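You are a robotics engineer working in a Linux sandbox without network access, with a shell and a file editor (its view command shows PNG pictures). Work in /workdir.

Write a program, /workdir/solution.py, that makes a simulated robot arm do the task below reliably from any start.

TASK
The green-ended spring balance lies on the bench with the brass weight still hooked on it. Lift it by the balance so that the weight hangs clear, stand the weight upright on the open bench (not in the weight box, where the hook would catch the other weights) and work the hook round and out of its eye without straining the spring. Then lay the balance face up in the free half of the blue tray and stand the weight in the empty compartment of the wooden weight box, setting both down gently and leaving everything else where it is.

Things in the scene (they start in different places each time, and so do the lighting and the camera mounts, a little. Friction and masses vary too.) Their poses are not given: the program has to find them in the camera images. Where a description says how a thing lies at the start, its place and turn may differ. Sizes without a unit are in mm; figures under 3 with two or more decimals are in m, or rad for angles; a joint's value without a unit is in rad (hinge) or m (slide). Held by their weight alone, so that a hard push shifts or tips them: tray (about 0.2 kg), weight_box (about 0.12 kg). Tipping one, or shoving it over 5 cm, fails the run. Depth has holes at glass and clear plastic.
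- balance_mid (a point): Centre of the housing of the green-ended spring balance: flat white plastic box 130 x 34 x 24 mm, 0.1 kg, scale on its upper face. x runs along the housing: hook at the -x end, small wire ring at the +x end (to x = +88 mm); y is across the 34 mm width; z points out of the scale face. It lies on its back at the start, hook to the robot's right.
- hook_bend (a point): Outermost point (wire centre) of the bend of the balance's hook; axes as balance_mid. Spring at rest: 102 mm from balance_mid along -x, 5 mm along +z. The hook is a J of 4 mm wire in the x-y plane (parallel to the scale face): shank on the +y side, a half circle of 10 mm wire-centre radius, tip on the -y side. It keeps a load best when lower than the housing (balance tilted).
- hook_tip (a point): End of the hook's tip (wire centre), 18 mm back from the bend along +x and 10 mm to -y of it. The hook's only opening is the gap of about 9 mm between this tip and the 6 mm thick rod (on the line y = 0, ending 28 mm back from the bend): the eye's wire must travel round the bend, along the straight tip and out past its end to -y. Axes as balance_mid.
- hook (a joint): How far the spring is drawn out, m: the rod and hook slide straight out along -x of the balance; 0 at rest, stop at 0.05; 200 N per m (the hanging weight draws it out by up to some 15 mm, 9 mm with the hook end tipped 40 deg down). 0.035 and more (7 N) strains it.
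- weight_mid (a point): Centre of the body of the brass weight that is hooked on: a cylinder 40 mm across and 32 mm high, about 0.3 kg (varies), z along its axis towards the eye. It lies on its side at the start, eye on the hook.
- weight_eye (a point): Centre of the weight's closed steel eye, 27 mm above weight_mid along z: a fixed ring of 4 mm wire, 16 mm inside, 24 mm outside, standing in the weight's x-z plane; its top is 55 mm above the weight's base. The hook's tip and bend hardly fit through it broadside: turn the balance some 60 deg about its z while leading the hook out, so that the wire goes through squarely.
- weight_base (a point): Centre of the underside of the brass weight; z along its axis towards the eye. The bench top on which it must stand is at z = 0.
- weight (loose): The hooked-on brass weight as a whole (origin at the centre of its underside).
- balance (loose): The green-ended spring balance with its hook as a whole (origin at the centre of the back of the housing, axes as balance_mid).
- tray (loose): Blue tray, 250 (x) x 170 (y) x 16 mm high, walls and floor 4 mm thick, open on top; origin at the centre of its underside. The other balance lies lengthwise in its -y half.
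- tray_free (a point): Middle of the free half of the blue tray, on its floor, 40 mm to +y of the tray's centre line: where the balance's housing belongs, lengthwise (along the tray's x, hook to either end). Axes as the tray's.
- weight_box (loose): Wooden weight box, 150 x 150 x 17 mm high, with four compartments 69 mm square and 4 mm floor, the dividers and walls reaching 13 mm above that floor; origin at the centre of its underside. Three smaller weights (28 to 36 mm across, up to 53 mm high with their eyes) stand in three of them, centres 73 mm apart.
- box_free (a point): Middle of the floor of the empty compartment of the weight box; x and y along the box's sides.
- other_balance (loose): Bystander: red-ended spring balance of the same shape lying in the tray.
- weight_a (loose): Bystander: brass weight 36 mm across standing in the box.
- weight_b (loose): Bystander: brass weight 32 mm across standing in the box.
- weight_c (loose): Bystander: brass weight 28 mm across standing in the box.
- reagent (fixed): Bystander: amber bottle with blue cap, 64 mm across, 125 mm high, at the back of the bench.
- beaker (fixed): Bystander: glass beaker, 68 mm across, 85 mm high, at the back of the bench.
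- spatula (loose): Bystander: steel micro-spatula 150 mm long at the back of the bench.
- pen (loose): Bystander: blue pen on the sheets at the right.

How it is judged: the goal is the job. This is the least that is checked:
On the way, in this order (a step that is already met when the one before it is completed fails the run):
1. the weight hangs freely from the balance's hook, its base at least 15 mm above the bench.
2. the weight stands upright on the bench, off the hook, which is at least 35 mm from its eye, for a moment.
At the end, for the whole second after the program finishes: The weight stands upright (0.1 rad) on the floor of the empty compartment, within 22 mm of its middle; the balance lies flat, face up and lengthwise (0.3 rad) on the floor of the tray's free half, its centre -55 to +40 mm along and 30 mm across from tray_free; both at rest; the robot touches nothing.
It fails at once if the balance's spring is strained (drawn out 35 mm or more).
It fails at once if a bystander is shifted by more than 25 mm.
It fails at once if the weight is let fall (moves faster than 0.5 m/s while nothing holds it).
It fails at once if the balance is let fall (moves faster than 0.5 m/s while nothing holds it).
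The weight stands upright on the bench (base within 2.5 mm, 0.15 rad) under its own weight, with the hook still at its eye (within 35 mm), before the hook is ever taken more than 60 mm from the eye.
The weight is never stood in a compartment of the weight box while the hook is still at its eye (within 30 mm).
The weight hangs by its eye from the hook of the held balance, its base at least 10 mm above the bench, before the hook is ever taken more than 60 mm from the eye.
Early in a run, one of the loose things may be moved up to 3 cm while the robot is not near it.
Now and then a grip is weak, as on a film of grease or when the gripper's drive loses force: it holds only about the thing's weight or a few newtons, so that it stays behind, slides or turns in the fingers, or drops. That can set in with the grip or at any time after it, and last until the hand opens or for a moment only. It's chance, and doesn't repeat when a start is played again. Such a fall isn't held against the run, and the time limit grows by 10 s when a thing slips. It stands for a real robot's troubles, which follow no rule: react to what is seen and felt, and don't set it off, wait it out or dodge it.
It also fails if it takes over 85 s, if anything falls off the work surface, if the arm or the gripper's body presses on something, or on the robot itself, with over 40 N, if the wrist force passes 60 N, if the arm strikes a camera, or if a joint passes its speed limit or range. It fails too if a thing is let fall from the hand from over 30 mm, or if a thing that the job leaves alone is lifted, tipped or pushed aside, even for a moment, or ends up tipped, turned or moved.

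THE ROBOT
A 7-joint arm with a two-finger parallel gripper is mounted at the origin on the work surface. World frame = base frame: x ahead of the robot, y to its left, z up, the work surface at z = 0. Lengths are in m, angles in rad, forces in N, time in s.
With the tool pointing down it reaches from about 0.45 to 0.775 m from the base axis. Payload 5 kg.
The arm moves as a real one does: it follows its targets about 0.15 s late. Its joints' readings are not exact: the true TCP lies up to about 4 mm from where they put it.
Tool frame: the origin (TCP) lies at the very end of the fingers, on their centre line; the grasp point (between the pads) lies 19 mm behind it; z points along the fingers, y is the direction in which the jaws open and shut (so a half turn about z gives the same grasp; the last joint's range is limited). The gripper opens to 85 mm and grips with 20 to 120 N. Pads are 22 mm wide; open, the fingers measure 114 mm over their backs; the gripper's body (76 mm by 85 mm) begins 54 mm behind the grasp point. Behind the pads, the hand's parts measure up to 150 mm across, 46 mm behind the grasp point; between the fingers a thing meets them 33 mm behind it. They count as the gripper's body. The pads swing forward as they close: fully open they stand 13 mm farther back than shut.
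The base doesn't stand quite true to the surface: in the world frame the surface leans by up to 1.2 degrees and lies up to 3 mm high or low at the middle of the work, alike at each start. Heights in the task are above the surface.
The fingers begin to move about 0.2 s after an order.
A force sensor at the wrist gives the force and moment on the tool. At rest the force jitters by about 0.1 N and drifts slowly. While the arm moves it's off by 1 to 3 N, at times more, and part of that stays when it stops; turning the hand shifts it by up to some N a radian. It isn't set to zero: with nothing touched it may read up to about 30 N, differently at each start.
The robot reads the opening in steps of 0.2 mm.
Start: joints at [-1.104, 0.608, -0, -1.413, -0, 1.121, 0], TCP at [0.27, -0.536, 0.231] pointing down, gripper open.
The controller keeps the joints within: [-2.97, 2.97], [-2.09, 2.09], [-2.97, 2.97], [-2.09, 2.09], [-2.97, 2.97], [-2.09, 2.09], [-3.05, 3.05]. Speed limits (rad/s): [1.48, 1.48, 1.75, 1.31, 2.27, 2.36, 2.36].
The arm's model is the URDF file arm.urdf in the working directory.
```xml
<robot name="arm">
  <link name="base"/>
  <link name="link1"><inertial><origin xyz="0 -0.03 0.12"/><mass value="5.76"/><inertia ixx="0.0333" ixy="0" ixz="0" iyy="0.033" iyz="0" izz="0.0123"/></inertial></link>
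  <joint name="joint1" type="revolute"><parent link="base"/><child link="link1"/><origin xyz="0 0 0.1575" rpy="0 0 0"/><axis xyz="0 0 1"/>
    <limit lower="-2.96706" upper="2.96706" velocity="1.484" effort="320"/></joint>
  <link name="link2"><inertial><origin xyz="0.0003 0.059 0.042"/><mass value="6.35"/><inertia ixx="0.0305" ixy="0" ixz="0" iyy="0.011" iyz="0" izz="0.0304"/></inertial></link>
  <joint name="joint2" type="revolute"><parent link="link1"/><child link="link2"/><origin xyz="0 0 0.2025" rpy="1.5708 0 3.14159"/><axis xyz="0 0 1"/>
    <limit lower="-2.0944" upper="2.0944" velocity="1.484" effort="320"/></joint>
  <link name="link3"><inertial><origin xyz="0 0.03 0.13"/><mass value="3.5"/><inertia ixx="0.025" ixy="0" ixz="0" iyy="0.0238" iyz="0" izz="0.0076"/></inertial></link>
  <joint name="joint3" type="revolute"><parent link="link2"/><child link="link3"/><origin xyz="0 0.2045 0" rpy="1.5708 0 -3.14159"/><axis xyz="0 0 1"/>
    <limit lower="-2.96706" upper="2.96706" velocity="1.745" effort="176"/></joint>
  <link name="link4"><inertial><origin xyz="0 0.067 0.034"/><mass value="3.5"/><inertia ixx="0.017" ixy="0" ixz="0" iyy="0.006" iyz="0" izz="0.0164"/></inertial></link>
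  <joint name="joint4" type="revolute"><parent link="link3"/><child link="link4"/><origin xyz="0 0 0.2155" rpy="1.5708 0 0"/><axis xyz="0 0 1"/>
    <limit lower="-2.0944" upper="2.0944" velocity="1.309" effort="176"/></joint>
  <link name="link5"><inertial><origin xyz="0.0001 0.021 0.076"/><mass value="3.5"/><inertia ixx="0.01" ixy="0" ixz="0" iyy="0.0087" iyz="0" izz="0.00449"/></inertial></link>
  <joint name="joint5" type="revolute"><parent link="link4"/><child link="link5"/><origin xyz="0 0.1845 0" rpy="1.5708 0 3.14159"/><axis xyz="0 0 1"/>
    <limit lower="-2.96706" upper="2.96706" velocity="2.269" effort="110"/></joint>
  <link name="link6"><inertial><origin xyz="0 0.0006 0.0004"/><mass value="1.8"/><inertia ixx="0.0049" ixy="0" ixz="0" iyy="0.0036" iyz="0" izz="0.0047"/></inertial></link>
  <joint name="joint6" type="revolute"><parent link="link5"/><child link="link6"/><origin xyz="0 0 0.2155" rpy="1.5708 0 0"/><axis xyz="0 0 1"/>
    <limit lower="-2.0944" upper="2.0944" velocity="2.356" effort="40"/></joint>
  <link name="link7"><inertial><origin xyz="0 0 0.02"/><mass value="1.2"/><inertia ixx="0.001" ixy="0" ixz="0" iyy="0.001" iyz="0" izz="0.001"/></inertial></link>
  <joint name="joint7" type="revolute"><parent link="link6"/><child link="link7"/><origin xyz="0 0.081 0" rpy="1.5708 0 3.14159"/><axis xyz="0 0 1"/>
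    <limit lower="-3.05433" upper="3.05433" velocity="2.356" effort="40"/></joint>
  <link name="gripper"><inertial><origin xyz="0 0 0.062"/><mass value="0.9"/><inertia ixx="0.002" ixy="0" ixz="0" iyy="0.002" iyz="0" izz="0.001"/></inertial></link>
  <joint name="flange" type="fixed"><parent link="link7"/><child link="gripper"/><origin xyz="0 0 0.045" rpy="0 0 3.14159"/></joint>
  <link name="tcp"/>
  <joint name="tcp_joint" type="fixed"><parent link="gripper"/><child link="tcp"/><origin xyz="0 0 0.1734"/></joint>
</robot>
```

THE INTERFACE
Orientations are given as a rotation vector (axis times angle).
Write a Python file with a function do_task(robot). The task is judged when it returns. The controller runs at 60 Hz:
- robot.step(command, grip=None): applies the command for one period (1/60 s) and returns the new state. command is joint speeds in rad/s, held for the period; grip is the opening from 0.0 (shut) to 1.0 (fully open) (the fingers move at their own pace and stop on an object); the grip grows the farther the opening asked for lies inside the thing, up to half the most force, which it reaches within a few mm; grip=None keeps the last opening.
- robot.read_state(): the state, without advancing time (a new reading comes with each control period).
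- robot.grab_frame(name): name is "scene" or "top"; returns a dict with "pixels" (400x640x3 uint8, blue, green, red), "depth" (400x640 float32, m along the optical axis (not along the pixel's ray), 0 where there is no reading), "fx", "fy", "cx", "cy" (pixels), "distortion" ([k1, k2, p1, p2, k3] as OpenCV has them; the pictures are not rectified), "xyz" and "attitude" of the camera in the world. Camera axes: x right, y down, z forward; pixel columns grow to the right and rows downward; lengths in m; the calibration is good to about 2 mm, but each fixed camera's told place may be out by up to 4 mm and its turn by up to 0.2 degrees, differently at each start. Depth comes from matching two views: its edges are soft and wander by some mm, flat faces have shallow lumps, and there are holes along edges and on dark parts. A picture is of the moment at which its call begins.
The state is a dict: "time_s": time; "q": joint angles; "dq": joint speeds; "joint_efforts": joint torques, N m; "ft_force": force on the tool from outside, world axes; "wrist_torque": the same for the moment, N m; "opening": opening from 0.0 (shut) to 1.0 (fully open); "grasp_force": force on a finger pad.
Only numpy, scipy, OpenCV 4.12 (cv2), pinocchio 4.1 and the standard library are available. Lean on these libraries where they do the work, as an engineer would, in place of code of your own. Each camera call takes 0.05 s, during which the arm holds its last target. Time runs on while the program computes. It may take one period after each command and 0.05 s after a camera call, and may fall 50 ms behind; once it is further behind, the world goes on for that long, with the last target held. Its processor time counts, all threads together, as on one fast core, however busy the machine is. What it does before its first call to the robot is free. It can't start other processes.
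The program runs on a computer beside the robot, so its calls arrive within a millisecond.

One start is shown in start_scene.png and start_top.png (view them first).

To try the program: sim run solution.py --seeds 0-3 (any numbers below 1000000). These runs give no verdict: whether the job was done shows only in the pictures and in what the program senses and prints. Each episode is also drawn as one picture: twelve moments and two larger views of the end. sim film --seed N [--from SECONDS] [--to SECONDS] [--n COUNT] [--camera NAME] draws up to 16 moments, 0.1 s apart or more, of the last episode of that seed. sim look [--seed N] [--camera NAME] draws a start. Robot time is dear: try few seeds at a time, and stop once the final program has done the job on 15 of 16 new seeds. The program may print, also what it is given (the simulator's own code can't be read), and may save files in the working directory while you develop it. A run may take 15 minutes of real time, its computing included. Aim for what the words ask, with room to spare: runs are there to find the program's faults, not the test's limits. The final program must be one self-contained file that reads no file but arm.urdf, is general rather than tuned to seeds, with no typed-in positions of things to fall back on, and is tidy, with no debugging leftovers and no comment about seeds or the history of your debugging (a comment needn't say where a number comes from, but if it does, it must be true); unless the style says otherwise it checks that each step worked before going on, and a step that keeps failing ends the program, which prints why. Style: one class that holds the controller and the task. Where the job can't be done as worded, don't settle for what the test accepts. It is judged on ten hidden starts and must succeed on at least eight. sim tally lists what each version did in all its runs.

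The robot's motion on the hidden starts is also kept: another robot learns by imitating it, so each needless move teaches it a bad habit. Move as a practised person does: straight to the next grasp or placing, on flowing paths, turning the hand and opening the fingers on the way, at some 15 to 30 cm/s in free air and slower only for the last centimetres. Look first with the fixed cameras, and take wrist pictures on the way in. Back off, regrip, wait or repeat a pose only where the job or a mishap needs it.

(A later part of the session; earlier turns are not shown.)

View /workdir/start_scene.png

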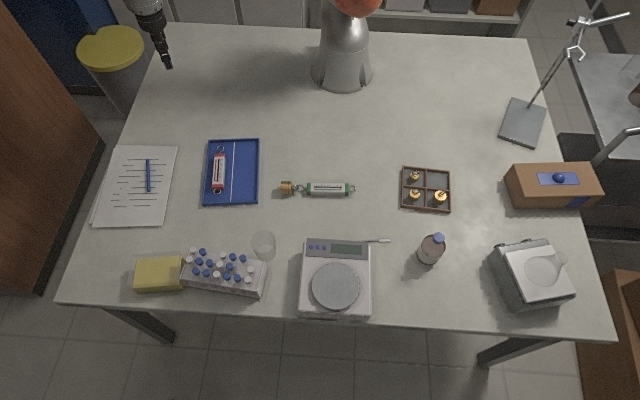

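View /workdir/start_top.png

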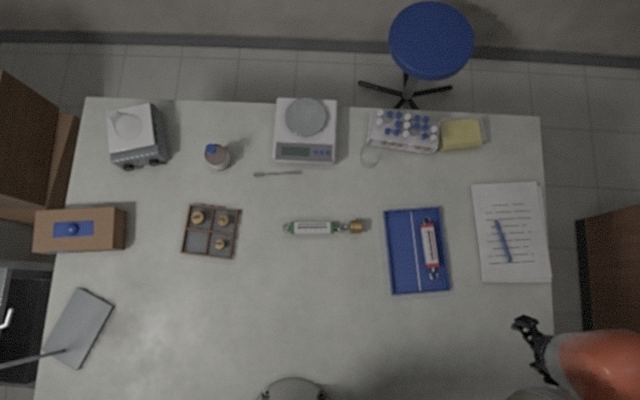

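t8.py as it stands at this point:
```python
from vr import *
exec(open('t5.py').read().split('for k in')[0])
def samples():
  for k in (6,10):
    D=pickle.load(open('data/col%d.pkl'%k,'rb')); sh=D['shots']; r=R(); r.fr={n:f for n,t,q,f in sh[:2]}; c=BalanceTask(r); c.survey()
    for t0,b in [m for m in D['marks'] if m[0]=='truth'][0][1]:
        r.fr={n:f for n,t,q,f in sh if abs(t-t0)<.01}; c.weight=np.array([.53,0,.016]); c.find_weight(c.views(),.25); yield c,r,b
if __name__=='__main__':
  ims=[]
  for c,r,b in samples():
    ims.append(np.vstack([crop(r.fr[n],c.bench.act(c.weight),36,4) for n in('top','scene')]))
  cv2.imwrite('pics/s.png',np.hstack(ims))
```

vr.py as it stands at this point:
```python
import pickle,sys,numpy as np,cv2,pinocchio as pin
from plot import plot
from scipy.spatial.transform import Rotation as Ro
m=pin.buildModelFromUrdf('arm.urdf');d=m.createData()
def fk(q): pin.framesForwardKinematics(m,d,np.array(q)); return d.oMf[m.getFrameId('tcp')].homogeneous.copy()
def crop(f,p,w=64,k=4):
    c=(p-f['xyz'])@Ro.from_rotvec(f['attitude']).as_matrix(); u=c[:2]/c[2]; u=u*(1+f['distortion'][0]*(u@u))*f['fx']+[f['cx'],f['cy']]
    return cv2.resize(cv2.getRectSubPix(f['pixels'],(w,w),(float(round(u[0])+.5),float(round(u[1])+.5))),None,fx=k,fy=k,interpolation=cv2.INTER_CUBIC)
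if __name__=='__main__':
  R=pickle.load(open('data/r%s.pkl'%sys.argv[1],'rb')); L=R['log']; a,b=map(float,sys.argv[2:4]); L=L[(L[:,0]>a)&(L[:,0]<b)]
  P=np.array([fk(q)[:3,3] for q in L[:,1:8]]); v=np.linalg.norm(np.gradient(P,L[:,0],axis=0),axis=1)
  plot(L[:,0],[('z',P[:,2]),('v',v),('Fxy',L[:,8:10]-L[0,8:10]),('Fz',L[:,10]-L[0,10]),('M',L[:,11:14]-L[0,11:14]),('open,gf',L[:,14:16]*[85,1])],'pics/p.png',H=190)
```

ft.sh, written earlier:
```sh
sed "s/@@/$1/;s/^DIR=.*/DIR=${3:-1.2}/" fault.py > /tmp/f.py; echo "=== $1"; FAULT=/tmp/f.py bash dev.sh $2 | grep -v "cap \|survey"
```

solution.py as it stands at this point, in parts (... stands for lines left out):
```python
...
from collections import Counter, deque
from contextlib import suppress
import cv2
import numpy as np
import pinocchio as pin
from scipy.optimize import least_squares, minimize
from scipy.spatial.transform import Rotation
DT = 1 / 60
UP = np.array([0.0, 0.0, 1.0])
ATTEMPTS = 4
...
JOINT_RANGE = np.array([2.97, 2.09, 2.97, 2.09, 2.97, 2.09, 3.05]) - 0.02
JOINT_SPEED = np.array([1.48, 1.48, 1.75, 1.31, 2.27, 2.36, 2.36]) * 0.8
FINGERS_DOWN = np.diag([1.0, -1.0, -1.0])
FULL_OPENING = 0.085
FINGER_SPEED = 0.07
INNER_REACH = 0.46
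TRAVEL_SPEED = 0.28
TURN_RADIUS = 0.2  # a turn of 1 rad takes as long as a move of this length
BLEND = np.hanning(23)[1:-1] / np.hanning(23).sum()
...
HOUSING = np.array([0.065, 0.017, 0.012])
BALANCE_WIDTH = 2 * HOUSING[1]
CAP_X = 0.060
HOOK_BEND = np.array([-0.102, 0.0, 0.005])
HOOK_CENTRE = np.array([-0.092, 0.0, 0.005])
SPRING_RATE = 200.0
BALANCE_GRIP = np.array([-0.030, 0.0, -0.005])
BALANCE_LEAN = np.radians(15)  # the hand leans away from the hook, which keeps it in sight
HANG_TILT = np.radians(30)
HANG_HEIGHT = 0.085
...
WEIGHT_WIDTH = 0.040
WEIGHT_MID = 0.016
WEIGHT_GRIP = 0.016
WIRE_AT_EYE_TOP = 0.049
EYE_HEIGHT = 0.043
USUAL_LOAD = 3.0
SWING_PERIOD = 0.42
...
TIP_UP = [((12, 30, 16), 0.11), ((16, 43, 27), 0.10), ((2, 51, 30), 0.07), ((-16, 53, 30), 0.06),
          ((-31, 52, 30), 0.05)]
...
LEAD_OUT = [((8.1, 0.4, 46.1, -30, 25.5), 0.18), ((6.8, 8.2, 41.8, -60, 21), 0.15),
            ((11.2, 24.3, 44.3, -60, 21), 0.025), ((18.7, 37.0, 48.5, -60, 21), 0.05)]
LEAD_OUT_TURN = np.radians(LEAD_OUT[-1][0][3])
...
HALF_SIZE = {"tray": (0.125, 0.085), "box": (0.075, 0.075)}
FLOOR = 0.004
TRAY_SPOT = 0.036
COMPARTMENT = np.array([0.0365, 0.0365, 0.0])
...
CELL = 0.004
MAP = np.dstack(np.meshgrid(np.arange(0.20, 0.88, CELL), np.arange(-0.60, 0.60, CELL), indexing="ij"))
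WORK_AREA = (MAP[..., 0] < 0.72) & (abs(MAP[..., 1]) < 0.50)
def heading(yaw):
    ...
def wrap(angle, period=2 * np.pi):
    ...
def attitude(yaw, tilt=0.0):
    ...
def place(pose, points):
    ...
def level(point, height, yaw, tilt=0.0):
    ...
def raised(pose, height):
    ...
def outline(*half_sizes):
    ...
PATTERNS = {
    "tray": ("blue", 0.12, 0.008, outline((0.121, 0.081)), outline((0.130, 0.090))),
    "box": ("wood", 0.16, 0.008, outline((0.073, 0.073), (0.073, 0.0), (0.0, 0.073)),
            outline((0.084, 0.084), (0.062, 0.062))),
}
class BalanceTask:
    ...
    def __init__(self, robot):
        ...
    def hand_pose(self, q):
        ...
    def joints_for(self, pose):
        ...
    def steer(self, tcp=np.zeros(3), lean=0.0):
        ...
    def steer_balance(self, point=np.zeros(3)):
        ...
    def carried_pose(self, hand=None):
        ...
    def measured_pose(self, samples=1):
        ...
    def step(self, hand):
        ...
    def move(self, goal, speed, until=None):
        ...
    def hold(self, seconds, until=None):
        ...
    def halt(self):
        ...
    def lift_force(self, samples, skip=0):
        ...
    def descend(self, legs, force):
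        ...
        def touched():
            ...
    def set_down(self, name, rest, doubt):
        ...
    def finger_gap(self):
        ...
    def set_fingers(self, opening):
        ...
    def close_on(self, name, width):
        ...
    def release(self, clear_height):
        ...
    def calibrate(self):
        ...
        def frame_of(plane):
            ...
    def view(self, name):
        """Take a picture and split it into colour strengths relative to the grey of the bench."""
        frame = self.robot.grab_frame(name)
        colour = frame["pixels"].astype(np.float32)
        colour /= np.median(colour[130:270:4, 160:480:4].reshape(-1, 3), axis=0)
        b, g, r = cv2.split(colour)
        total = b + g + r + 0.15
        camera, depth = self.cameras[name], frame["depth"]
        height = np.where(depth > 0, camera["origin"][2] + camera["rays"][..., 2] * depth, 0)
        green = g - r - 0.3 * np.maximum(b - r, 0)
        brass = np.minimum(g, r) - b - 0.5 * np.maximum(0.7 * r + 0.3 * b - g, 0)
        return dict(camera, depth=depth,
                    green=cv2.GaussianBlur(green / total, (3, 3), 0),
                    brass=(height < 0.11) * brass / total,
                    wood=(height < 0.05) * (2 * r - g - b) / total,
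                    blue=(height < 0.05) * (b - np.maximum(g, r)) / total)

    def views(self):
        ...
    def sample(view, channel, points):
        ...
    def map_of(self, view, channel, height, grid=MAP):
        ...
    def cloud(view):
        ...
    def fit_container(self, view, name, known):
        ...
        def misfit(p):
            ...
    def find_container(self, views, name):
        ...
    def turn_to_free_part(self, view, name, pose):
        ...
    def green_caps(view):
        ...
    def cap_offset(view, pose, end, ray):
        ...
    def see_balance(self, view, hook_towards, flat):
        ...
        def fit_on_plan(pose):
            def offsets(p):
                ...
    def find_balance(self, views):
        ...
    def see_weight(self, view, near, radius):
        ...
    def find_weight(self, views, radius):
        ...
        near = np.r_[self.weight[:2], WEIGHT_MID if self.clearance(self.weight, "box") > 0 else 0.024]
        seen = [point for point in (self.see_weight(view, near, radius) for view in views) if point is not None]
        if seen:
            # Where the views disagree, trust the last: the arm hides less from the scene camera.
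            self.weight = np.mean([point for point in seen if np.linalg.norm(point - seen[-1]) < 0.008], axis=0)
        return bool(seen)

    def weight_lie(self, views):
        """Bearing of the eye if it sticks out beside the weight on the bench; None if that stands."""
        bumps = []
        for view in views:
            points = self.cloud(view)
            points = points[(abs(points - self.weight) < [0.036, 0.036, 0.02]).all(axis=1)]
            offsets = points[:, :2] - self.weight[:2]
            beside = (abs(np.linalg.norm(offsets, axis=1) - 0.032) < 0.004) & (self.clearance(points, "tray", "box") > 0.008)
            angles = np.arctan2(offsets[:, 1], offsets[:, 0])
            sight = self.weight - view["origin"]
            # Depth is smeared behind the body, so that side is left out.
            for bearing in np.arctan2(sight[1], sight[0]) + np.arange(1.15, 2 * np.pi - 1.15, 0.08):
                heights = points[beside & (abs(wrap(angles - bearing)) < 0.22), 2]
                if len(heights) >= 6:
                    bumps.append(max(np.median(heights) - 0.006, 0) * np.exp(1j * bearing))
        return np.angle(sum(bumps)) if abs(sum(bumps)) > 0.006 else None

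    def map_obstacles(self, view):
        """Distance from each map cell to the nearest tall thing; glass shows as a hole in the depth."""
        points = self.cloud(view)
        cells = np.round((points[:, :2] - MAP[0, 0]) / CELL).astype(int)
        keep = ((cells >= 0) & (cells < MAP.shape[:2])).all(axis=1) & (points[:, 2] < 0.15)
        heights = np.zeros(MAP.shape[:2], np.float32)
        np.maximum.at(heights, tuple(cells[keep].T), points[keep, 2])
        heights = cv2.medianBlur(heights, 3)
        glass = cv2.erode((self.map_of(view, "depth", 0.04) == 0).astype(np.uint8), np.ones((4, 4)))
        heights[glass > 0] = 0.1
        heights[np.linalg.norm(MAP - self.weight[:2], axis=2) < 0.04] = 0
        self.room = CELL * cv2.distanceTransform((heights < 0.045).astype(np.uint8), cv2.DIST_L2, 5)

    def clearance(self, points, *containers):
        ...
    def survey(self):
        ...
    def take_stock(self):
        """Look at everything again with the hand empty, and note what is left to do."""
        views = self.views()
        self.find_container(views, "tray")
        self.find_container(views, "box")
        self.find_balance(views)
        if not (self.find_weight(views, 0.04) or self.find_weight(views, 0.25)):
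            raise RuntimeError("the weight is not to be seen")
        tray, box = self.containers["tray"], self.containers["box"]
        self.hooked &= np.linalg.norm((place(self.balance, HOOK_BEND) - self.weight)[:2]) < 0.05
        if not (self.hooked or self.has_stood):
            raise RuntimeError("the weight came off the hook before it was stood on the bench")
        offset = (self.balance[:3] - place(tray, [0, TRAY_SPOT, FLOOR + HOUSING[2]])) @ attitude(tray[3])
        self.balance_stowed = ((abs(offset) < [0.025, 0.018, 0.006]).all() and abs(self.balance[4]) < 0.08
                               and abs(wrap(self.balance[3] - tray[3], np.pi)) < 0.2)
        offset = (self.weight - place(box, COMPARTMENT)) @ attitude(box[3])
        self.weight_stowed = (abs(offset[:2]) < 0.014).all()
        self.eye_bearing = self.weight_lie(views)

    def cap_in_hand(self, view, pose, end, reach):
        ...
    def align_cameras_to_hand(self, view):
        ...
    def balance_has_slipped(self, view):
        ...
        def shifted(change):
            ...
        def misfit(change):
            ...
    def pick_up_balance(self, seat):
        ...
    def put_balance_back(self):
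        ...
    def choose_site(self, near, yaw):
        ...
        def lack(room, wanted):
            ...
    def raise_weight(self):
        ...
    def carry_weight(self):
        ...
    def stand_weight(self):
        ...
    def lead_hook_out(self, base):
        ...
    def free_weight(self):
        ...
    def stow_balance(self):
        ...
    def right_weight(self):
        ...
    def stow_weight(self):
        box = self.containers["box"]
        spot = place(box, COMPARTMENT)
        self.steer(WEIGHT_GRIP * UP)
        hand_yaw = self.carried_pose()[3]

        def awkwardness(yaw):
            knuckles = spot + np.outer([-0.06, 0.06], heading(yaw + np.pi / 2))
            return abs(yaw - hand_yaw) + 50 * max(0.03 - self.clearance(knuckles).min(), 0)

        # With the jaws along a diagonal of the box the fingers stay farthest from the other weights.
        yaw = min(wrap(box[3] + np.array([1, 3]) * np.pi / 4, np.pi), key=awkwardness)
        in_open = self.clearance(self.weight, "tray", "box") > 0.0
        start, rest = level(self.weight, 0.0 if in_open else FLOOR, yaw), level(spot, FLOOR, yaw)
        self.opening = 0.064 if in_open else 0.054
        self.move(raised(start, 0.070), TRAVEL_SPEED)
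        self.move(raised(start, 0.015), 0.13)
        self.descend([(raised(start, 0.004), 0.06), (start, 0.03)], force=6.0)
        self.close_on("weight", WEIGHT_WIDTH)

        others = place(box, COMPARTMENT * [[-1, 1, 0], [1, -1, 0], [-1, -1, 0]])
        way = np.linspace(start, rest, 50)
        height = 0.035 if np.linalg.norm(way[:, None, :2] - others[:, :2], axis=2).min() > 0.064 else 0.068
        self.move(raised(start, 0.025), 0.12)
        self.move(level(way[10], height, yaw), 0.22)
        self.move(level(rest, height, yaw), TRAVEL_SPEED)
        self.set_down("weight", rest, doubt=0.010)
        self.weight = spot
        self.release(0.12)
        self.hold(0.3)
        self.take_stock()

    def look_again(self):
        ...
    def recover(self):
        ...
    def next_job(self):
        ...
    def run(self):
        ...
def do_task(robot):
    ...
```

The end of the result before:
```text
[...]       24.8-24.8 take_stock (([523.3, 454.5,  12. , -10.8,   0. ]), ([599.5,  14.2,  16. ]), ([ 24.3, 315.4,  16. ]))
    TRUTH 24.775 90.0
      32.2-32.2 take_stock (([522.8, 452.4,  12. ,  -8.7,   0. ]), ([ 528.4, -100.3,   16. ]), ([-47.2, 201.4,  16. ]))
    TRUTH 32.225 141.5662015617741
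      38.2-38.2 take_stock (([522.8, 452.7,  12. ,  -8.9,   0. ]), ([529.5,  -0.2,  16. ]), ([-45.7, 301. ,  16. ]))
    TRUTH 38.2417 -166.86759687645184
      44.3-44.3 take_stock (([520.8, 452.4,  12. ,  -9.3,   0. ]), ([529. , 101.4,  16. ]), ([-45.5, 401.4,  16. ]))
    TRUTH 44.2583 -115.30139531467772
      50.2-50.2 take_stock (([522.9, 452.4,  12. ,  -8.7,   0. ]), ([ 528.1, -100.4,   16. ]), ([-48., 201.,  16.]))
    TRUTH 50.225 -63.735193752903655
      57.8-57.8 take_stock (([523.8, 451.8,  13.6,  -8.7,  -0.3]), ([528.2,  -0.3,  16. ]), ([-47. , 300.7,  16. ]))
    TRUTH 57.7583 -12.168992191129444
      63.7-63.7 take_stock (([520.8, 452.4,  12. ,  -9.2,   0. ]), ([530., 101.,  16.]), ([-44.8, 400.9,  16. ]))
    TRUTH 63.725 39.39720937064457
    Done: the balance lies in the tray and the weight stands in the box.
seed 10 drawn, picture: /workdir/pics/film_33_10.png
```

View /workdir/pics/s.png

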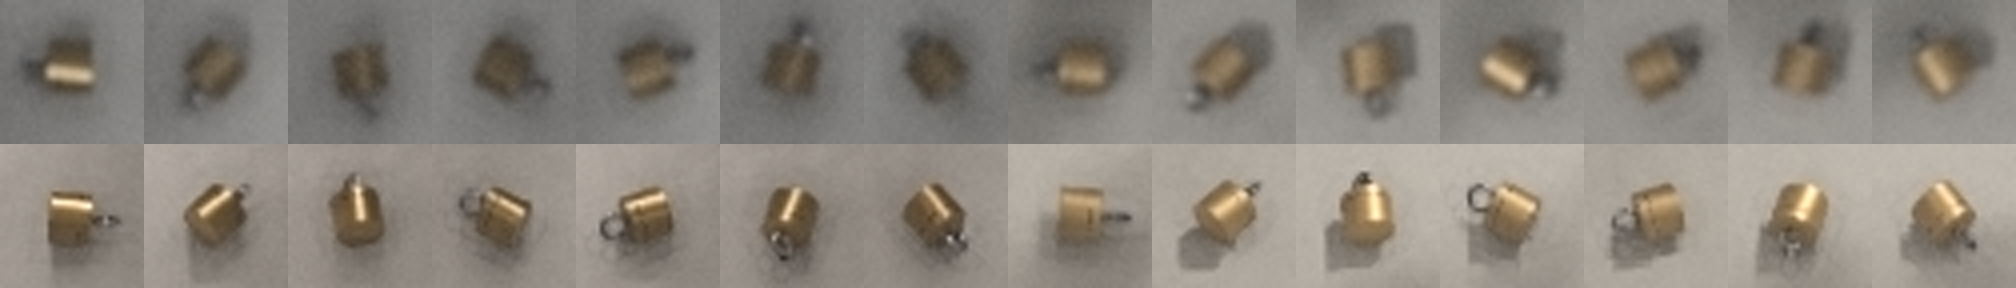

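```bash
cd /workdir; cat > t9.py <<'E'
from t8 import *
import sys
B=np.arange(0,2*np.pi,np.pi/18)
def cues(c,r):
    sil=[];det=[];bump=[]
    for view in c.views():
        centre=c.see_weight(view,np.r_[c.weight[:2],.018],.03)
        steps=np.arange(-.04,.0401,.001); grid=np.dstack(np.meshgrid(steps,steps,indexing='ij'))+centre[:2]
        brass=c.map_of(view,'brass',centre[2],grid); brass=np.clip(brass,0,np.median(brass[28:53,28:53]))
        sight=centre-view['origin']; t=np.linspace(0,2*np.pi,24)
        rims=np.vstack([np.c_[.02*np.cos(t),.02*np.sin(t),np.full(24,z)] for z in(-.016,.016)]); out=[]
        def px(P): return np.round(((P[:,:2]-P[:,2:]*sight[:2]/sight[2])[:,::-1]*1e3+36)*16).astype('i4')
        for turn in [np.eye(3)]+[attitude(y,-np.pi/2) for y in B]:
            m=np.zeros((73,73),'f4'); cv2.fillConvexPoly(m,cv2.convexHull(px(rims@turn.T)),1.0,shift=4)
            if turn[:,2]@sight<0:
                e=np.zeros_like(m); cv2.circle(e,tuple(px(turn[None,:,2]*.025)[0].tolist()),8*16,EYE,-1,shift=4); m*=1-e
            out.append(cv2.matchTemplate(brass.astype('f4'),cv2.GaussianBlur(m,(0,0),3),cv2.TM_CCOEFF_NORMED).max())
        sil.append(np.array(out[1:])-out[0])
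        L=np.log(r.fr[view['name']]['pixels'].astype('f4').sum(2)+30); view['d']=cv2.GaussianBlur(abs(cv2.GaussianBlur(L,(0,0),.6)-cv2.GaussianBlur(L,(0,0),1.3)),(0,0),.8)
        det.append(c.sample(view,'d',centre+np.array([heading(b)*.034 for b in B])))
        P=c.cloud(view); P=P[(abs(P-centre)<[.04,.04,.02]).all(1)]; o=P[:,:2]-centre[:2]
        bump.append(np.array([np.sum(z:=P[np.linalg.norm(o-heading(b)[:2]*.029,axis=1)<.006,2])/(len(z)+1) for b in B]))
    return sil,det,bump
EYE=0.4
data=[]
for c,r,b in samples(): data.append((b,cues(c,r)))
for k in range(1,14):
    D=pickle.load(open('data/r%s.pkl'%k,'rb')); sh=D['shots']; r=R(); r.fr={n:f for n,t,q,f in sh[:2]}; c=BalanceTask(r); c.survey(); data.append((c.balance[3],cues(c,r)))
    tops=[i for i,s in enumerate(sh) if s[0]=='top' and s[1]>1]
    r.fr={n:f for n,t,q,f in sh[tops[0]:tops[0]+2]}; c.find_weight(c.views(),.25); data.append((None,cues(c,r)))
pickle.dump(data,open('/tmp/cues.pkl','wb'))
for b,(sil,det,bump) in sorted(data,key=lambda d:d[0] is None):
    s=sil[0]+sil[1]; i=s.argmax() if b is None else int(round(b/B[1]))%36; j=(i+18)%36
    print('S   ' if b is None else '%4d'%np.degrees(wrap(b)),'sil %+.3f %+.3f sum %+.3f'%(sil[0].max(),sil[1].max(),s.max()),'axis err %4d'%np.degrees(wrap(B[s.argmax()]-B[i],np.pi)),'det',*[np.array([d[i],d[j]])*1e3 for d in det],'bump',*[np.array([d[i],d[j]])*1e3 for d in bump])
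E
python3 t9.py
```

```text
  90 sil +0.022 +0.052 sum +0.074 axis err    0 det [23.9  4.6] [82.4  3.9] bump [8.8 0. ] [4.4 2. ]
 141 sil +0.027 +0.047 sum +0.074 axis err    0 det [27.4 14. ] [37.3 23.9] bump [8.2 2.2] [12.1  0.3]
-166 sil +0.041 +0.018 sum +0.056 axis err    0 det [22.   5.7] [83.8 22.4] bump [7.4 3.9] [18.8  1.2]
-115 sil +0.036 +0.061 sum +0.097 axis err    9 det [27.5  3.9] [35.  12.2] bump [11.6  1.6] [ 5.9 -1. ]
 -63 sil +0.023 +0.056 sum +0.079 axis err  -10 det [39.5  5.1] [89.3  5.4] bump [ 5.3 -0.2] [4.3 2.2]
 -12 sil +0.042 +0.055 sum +0.082 axis err  -90 det [47.8  5.4] [46.8  5.7] bump [7.1 1.8] [10.3 10.2]
  39 sil +0.031 +0.070 sum +0.101 axis err    0 det [18.8  9.9] [91.1  5.2] bump [7.3 1.4] [6.7 5.5]
  90 sil +0.018 +0.064 sum +0.079 axis err    0 det [32.3 11.2] [122.9   6.7] bump [ 3.8 -0.2] [4.5 1.8]
 141 sil +0.017 +0.060 sum +0.074 axis err    0 det [42.1 13.2] [78.5 29.5] bump [10.6  1.4] [14.1  1.2]
-166 sil +0.021 +0.006 sum +0.026 axis err    0 det [31.9  9.2] [178.9  26.2] bump [8.6 0.7] [10.  -0.2]
-115 sil +0.013 +0.051 sum +0.062 axis err   10 det [30.2  4. ] [95.   6.2] bump [ 9.3 -0.2] [8.3 0.6]
 -63 sil +0.020 +0.057 sum +0.076 axis err  -10 det [44.7  4. ] [53.1  3.7] bump [6.  3.4] [3.6 2.1]
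 -12 sil +0.027 +0.039 sum +0.062 axis err    0 det [29.7  3.8] [67.4  8.2] bump [6.6 1.1] [4.8 5.8]
  39 sil +0.025 +0.053 sum +0.078 axis err    0 det [31.1  3.1] [83.4  4.3] bump [6.7 1.7] [ 9.9 11.2]
  89 sil +0.044 +0.075 sum +0.120 axis err    0 det [39.4 23.2] [87.2  5.6] bump [15.7 -0.7] [7.9 2.3]
  81 sil +0.035 +0.063 sum +0.095 axis err    0 det [24.7  9.1] [137.1  41.6] bump [14.2  1.2] [7.5 1.5]
  73 sil +0.025 +0.067 sum +0.091 axis err    9 det [29.6 15.6] [97.9 32.3] bump [14.2  0.8] [ 6.8 -0.5]
 108 sil +0.020 +0.047 sum +0.066 axis err    0 det [43.8  9.5] [96.6 11.8] bump [9.5 0.7] [10.   2.7]
 132 sil +0.026 +0.060 sum +0.085 axis err    0 det [26.8 19.8] [105.6  21.2] bump [12.1 -0. ] [10.   0.3]
 112 sil +0.031 +0.040 sum +0.072 axis err    0 det [36.4  7. ] [73.9  8.5] bump [13.8 -0.1] [10.6 -0.6]
  90 sil +0.034 +0.065 sum +0.099 axis err    0 det [69.4  4.5] [70.6 11.7] bump [10.   2.6] [10.3  2. ]
  99 sil +0.037 +0.077 sum +0.113 axis err   -9 det [29.3  5.4] [62.7  5.5] bump [12.5  0.4] [11.8 -0.5]
 137 sil +0.024 +0.067 sum +0.087 axis err   -9 det [34.1 24.3] [107.9  10.6] bump [8.4 0.2] [14.7 -0.9]
 117 sil +0.028 +0.044 sum +0.071 axis err    0 det [33.8  9.2] [101.6  37.1] bump [11.3 -0.2] [14.4  0.8]
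  88 sil +0.036 +0.049 sum +0.079 axis err  -10 det [29.6  5.5] [90.4  3.8] bump [11.5  1.6] [10.9  2.8]
 128 sil +0.025 +0.050 sum +0.074 axis err    0 det [45.2  6.8] [70.3 13.6] bump [12.7  0.4] [7.4 0.2]
 120 sil +0.025 +0.063 sum +0.085 axis err    9 det [32.6 15.1] [100.4  20.2] bump [12.4  0.8] [9.1 0.6]
S    sil -0.005 +0.024 sum +0.015 axis err    0 det [9.8 4.7] [5.7 4.1] bump [0.5 0.5] [0.4 0.4]
S    sil -0.001 +0.042 sum +0.030 axis err    0 det [3.4 5.7] [ 6.8 36.8] bump [3.6 0.9] [0.4 2.6]
S    sil +0.005 +0.011 sum +0.012 axis err    0 det [12.8  6.7] [41.1  4.8] bump [1.  1.5] [0.2 1.4]
S    sil -0.006 +0.006 sum -0.002 axis err    0 det [4.2 4.6] [5.5 3.2] bump [1.  0.1] [ 3.1 -0.5]
S    sil +0.003 +0.005 sum +0.002 axis err    0 det [7.1 6.5] [56.4 44.7] bump [0.  4.5] [13.7  0.2]
S    sil -0.013 +0.009 sum -0.013 axis err    0 det [5.8 6.7] [5.8 6.4] bump [3.4 0.4] [-0.7  1.2]
S    sil +0.008 +0.015 sum +0.022 axis err    0 det [6. 5.] [4.7 3.6] bump [2.6 0.6] [1.6 1.3]
S    sil -0.018 +0.012 sum -0.014 axis err    0 det [9.  3.6] [6.1 5.3] bump [ 0.4 -0.9] [3.5 0.9]
S    sil +0.003 -0.005 sum -0.007 axis err    0 det [6.  4.1] [38.2 55.3] bump [-0.3 -0.3] [14.  -0.4]
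S    sil -0.010 +0.015 sum +0.002 axis err    0 det [6.9 4.7] [7.8 4.7] bump [1.6 0.7] [-0.4  1.9]
S    sil +0.006 +0.003 sum -0.013 axis err    0 det [ 6.9 29.6] [37.3 13.8] bump [ 1.4 -0.2] [15.8 -0.1]
S    sil -0.013 -0.009 sum -0.024 axis err    0 det [7.2 7.7] [ 9.2 17.5] bump [-0.9  0.5] [13.6  0.1]
S    sil +0.004 +0.008 sum +0.007 axis err    0 det [28.   8.5] [51.1  4.6] bump [1.1 7.3] [0.1 5.8]
```

```bash
cd /workdir; python3 - <<'E'
exec(open('ed.py').read())
between('''    def weight_lie(''','''    def map_obstacles''','''    def toppled_scores(self, view, centre, bearings):
        """How much better than a standing weight the view fits one lying with its eye at each bearing."""
        steps = np.linspace(-0.04, 0.04, 81)
        brass = self.map_of(view, "brass", centre[2], np.dstack(np.meshgrid(steps, steps)) + centre[:2])
        brass = np.clip(brass, 0, np.median(brass[28:53, 28:53]))
        sight = centre - view["origin"]
        rims = np.array([WEIGHT_WIDTH / 2 * heading(angle) + z * UP for angle in bearings for z in (-WEIGHT_MID, WEIGHT_MID)])

        def match(turn):
            points = np.vstack([rims, 0.025 * UP]) @ turn.T
            pixels = np.round(((points[:, :2] - points[:, 2:] * sight[:2] / sight[2]) * 1000 + 36) * 16).astype(np.int32)
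            body, eye = np.zeros((2, 73, 73), np.float32)
            cv2.fillConvexPoly(body, cv2.convexHull(pixels[:-1]), 1.0, shift=4)
            if turn[:, 2] @ sight < 0:
                cv2.circle(eye, pixels[-1].tolist(), 8 * 16, 0.4, -1, shift=4)
            return cv2.matchTemplate(brass, cv2.GaussianBlur(body * (1 - eye), (0, 0), 3), cv2.TM_CCOEFF_NORMED).max()

        shape = np.array([match(attitude(bearing, -np.pi / 2)) for bearing in bearings]) - match(np.eye(3))
        light = np.log(view["light"])
        detail = abs(cv2.GaussianBlur(light, (0, 0), 0.6) - cv2.GaussianBlur(light, (0, 0), 1.3))
        beside = self.sample(dict(view, detail=cv2.GaussianBlur(detail, (0, 0), 0.8)), "detail",
                             centre + 0.034 * np.array([heading(bearing) for bearing in bearings]))
        return shape + np.minimum(beside / 0.03, 1) * (0.04 if view["name"] == "top" else 0.015)

    def toppled_bearing(self, views):
        """Bearing of the eye if both cameras show the weight lying on the open bench, else None."""
        centres = [self.see_weight(view, np.r_[self.weight[:2], 0.018], 0.03) for view in views]
        if self.clearance(self.weight, "tray", "box") < 0.02 or any(centre is None for centre in centres):
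            return None
        bearings = np.radians(np.arange(0, 360, 10))
        scores = sum(self.toppled_scores(view, centre, bearings) for view, centre in zip(views, centres))
        return bearings[scores.argmax()] if scores.max() > 0.07 else None

''')
rep('''        return dict(camera, depth=depth,
''','''        return dict(camera, depth=depth, light=total,
''')
rep('''        self.eye_bearing = self.weight_lie(views)
''','''        self.eye_bearing = None if self.hooked else self.toppled_bearing(views)
''')
rep('''        self.move(raised(start, 0.015), 0.13)
        self.descend([(raised(start, 0.004), 0.06), (start, 0.03)], force=6.0)
''','''        if in_open:
            self.move(raised(start, 0.015), 0.13)
            self.descend([(raised(start, 0.004), 0.06), (start, 0.03)], force=6.0)
        else:
            self.move(raised(start, 0.045), 0.08)
            self.descend([(start, 0.02)], force=6.0)
''')
rep('''        self.weight = spot
        self.release(0.12)
        self.hold(0.3)
        self.take_stock()
''','''        on_floor = abs(self.carried_pose()[2] - FLOOR) < 0.004
        self.weight = spot
        self.release(0.12)
        self.hold(0.3)
        self.take_stock()
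        # Having felt the floor is surer than the camera's guess at how near the walls it stands.
        self.weight_stowed |= on_floor and np.linalg.norm((self.weight - spot)[:2]) < 0.02
''')
save()
E
cat > t10.py <<'E'
from t8 import *
Bs=np.radians(np.arange(0,360,10))
def show(c,b):
    vs=c.views(); t=time.time(); r=c.toppled_bearing(vs); t=time.time()-t
    s=sum(c.toppled_scores(v,c.see_weight(v,np.r_[c.weight[:2],.018],.03),Bs) for v in vs).max()
    return '%.3f/%s'%(s,r if r is None or b is None else int(np.degrees(wrap(r-b))))
print('free',[show(c,b) for c,r,b in samples()]); A=[];S_=[]
for k in range(1,14):
    D=pickle.load(open('data/r%s.pkl'%k,'rb')); sh=D['shots']; r=R(); r.fr={n:f for n,t,q,f in sh[:2]}; c=BalanceTask(r); c.survey(); A.append(show(c,c.balance[3]))
    tops=[i for i,s in enumerate(sh) if s[0]=='top' and s[1]>1]
    r.fr={n:f for n,t,q,f in sh[tops[0]:tops[0]+2]}; c.find_weight(c.views(),.25); S_.append(show(c,None))
print('hooked',A);print('standing',S_)
E
python3 t10.py; sed -i "s/0\.0338/0.0343/g" fault.py; sed -i 's/weight_lie/toppled_bearing/g' devtail.py; echo "QUIET=tuple(q for q in QUIET if q!='toppled_bearing')" >> devtail.py
bash ft.sh topple 2; bash ft.sh topple 4 -2.6; bash ft.sh stow 5; bash ft.sh lead 7
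```

```text
free ['0.122/0', '0.131/-1', '0.106/6', '0.156/5', '0.137/-6', '0.133/2', '0.142/0', '0.135/0', '0.131/-1', '0.082/-3', '0.117/5', '0.133/-6', '0.119/2', '0.135/0']
hooked ['0.178/0', '0.146/-1', '0.147/6', '0.124/1', '0.138/-2', '0.129/-2', '0.157/0', '0.175/-9', '0.141/-7', '0.132/2', '0.134/1', '0.130/1', '0.143/0']
standing ['0.045/None', '0.067/None', '0.057/None', '0.033/None', '0.047/None', '0.023/None', '0.033/None', '0.024/None', '0.022/None', '0.022/None', '0.027/None', '-0.009/None', '0.061/None']
=== topple
seed 2: stopped at 60.20 s: the force at the wrist passed 60 N (60.2 s, 0.28 s of it while the program computed)
  peaks (forces smoothed over 0.04 s; joint_speed as a share of its limit): {'wrist_N': 63.71, 'joint_speed': 0.6}
      3.8-4.5 descend (False, ([651.7, 115.2,  12. ,  81.6,   0. ]))
      8.4-9.8 stand_weight !! the weight does not stand as it should
    Mishap: the weight does not stand as it should.
      9.8-13.2 descend (True, ([529.5,  -5.9,  43.1,  81.6, -10.3]))
      9.8-13.2 put_balance_back None
      15.0-15.0 take_stock (([541.5,  93.3,  18.3,  81.7,  -5.7]), ([528.8,  -4.7,  16. ]), ([ 70.4, 201.8,  16. ]))
      16.4-17.1 descend (False, ([541.5,  93.3,  18.3,  81.7,  -5.7]))
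      19.6-20.5 carry_weight !! the balance slipped in the fingers
    Mishap: the balance slipped in the fingers.
      20.5-24.2 descend (True, ([537.7,   3.4,  43.1,  81.7,  -8.3]))
      20.5-24.2 put_balance_back None
      26.0-26.0 take_stock (([551.4, 105.1,  18.6,  81.4,  -7. ]), ([538.3,   6.3,  16. ]), ([ 78.2, 212.6,  16. ]))
      27.4-28.1 descend (False, ([551.4, 105.1,  18.6,  81.4,  -7. ]))
      31.5-33.8 stand_weight [527.9   7.9   0.3  81.4   0. ]
      33.8-36.7 lead_hook_out True
      38.3-39.6 descend (True, ([469.5, 390.1,  15.7,  -9.7,  -0. ]))
      45.2-45.2 toppled_bearing None
      45.2-45.2 take_stock (([466.3, 391.9,  12. , -11. ,   0. ]), ([538.6,  60.2,  16. ]), ([ 80.5, 266.3,  16. ]))
      46.5-47.1 descend (False, ([538.6,  60.2,   0. ,  54.6,   0. ]))
      49.1-50.3 descend (True, ([ 458.1, -206.1,    5.2,   54.6,   -0. ]))
      51.5-51.5 toppled_bearing None
      51.5-51.5 take_stock (([468.1, 391.4,  13.5, -10.6,  -0.4]), ([ 450.8, -179.2,   24. ]), ([ -1.1, -22.6,  24. ]))
      52.1-54.0 descend (True, ([ 450.8, -179.2,   17.9,   56.3,    0. ]))
      51.5-55.0 stow_weight !! the fingers have no firm hold of the weight
    Mishap: the fingers have no firm hold of the weight.
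      56.7-56.7 toppled_bearing None
      56.7-56.7 take_stock (([467. , 392.1,  12. , -11.1,   0. ]), ([ 452.9, -190.8,   24. ]), ([-5.3, 15.1, 24. ]))
      57.7-59.7 descend (True, ([ 452.9, -190.8,   17.6,   55.1,    0. ]))
      56.7-60.2 stow_weight !! the fingers have no firm hold of the weight
    Mishap: the fingers have no firm hold of the weight.
seed 2 drawn, picture: /workdir/pics/film_34_2.png
=== topple
seed 4: ran (27.48 s, 0.28 s of it while the program computed)
  peaks (forces smoothed over 0.04 s; joint_speed as a share of its limit): {'wrist_N': 21.88, 'joint_speed': 0.79}
      3.5-4.3 descend (False, ([401. , 132.9,  12. , 108.7,   0. ]))
      8.0-10.3 stand_weight [495.7   8.5   0.6 108.7   0. ]
      10.3-13.2 lead_hook_out True
      14.4-15.0 descend (True, ([547.4, 329.2,  26.2,  -9.3,  -0. ]))
      20.1-20.1 toppled_bearing None
      20.1-20.1 take_stock (([542.9, 328.4,  12. ,  -9.8,   0. ]), ([449.3, -18.7,  16. ]), ([-73.9, 162.8,  16. ]))
      21.3-22.0 descend (False, ([449.3, -18.7,   0. , -13.4,   0. ]))
      23.5-24.8 descend (True, ([ 523.1, -181.5,    5.5,  -13.4,   -0. ]))
      26.0-26.0 toppled_bearing None
      26.0-26.0 take_stock (([546.1, 329. ,  12. ,  -9.7,   0. ]), ([ 516.1, -181.1,   24. ]), ([-8.4,  0.5, 24. ]))
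    Done: the balance lies in the tray and the weight stands in the box.
seed 4 drawn, picture: /workdir/pics/film_35_4.png
=== stow
seed 5: ran (43.2 s, 0.22 s of it while the program computed)
  peaks (forces smoothed over 0.04 s; joint_speed as a share of its limit): {'wrist_N': 13.02, 'joint_speed': 0.61}
      3.6-4.3 descend (False, ([517.9, 109.2,  12. , 132.7,   0. ]))
      8.0-10.1 stand_weight [606.2  17.9   1.7 132.7   0. ]
      10.1-13.0 lead_hook_out True
      FAULT stow
      14.8-17.1 descend (True, ([ 579.7, -319.7,   11.6,   -4.5,    0. ]))
      19.6-20.2 descend (False, ([610.6,  12.9,   0. , -36.7,   0. ]))
      23.2-24.4 descend (True, ([520.5, 454.7,   5.2, -36.7,  -0. ]))
      25.7-25.7 toppled_bearing None
      25.7-25.7 take_stock (([546.5,  64.3,  19.5,  41.5,  -0.9]), ([522.7, 451.1,  24. ]), ([ 2., -5., 24.]))
      27.8-28.5 descend (False, ([546.5,  64.3,  19.5,  41.5,  -0.9]))
      25.7-29.6 pick_up_balance !! the fingers have no firm hold of the balance
      25.7-29.6 stow_balance !! the fingers have no firm hold of the balance
    Mishap: the fingers have no firm hold of the balance.
      31.5-31.5 toppled_bearing None
      31.5-31.5 take_stock (([545.5,  64.5,  18.2,  40.6,   0.4]), ([523. , 453.1,  24. ]), ([ 0.9, -3.6, 24. ]))
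      32.9-33.6 descend (False, ([545.5,  64.5,  18.2,  40.6,   0.4]))
      31.5-34.7 pick_up_balance !! the fingers have no firm hold of the balance
      31.5-34.7 stow_balance !! the fingers have no firm hold of the balance
    Mishap: the fingers have no firm hold of the balance.
      36.6-36.6 toppled_bearing None
      36.6-36.6 take_stock (([545.7,  64.5,  18.7,  40.7,   0.1]), ([523.2, 452.4,  24. ]), ([ 1.2, -4. , 24. ]))
      38.0-38.7 descend (False, ([545.7,  64.5,  18.7,  40.7,   0.1]))
      36.6-39.8 pick_up_balance !! the fingers have no firm hold of the balance
      36.6-39.8 stow_balance !! the fingers have no firm hold of the balance
    Mishap: the fingers have no firm hold of the balance.
      41.7-41.7 toppled_bearing None
      41.7-41.7 take_stock (([546. ,  64.4,  19.1,  40.9,   0.3]), ([523. , 453.1,  24. ]), ([ 1.1, -3.5, 24. ]))
    Stopped: stow_balance failed 4 times
seed 5 drawn, picture: /workdir/pics/film_36_5.png
=== lead
seed 7: ran (27.65 s, 0.45 s of it while the program computed)
  peaks (forces smoothed over 0.04 s; joint_speed as a share of its limit): {'wrist_N': 11.9, 'joint_speed': 0.49}
      3.1-3.8 descend (False, ([551.5, -71.5,  12. ,  90.8,   0. ]))
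      7.5-9.8 stand_weight [ 543.9 -185.1   -0.4   90.8    0. ]
      FAULT lead
      9.8-12.7 lead_hook_out True
    Mishap: the balance slipped in the fingers.
      13.1-15.2 descend (True, ([ 522.7, -184.8,   22.8,   30.8,   20.4]))
      12.7-15.2 put_balance_back None
      17.1-17.1 toppled_bearing None
      17.1-17.1 take_stock (([551.7, -82.9,  18.1,  86.4,  -5.5]), ([ 546.2, -184.9,   16. ]), ([  92.7, -448.9,   16. ]))
      18.7-19.4 descend (False, ([551.7, -82.9,  18.1,  86.4,  -5.5]))
      22.1-22.5 descend (True, ([ 461.9, -301.4,   33.3,   -6.2,   -0. ]))
      24.4-24.4 take_stock !! the weight is not to be seen
      17.1-24.4 stow_balance !! the weight is not to be seen
    Mishap: the weight is not to be seen.
      26.1-26.1 take_stock !! the weight is not to be seen
    Stopped: the weight is not to be seen
seed 7 drawn, picture: /workdir/pics/film_37_7.png
mv: cannot stat 'data/last.pkl': No such file or directory
```

```bash
cd /workdir; sim film --seed 2 --from 42.5 --to 47.3 --n 8 --camera top; python3 vr.py 4 9 17;python3 - <<'E'
from vr import *
R=pickle.load(open('data/r4.pkl','rb')); r=[]
for n,t,q,f in R['shots']:
    if 12<t<15: r.append(crop(f,fk(q)[:3,3],80,3))
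    if 20<t<21: r.append(crop(f,np.array([.45,-.02,.02]),80,3))
r.append(crop(R['end'][1],R['cont']['box'][:3],80,3))
cv2.imwrite('pics/s.png',np.hstack(r))
E
ls -t pics | head -3
```

View /workdir/pics/s.png

View /workdir/pics/p.png

View /workdir/pics/part_1_2.png

```text
picture: /workdir/pics/part_1_2.png
s.png
p.png
part_1_2.png
```

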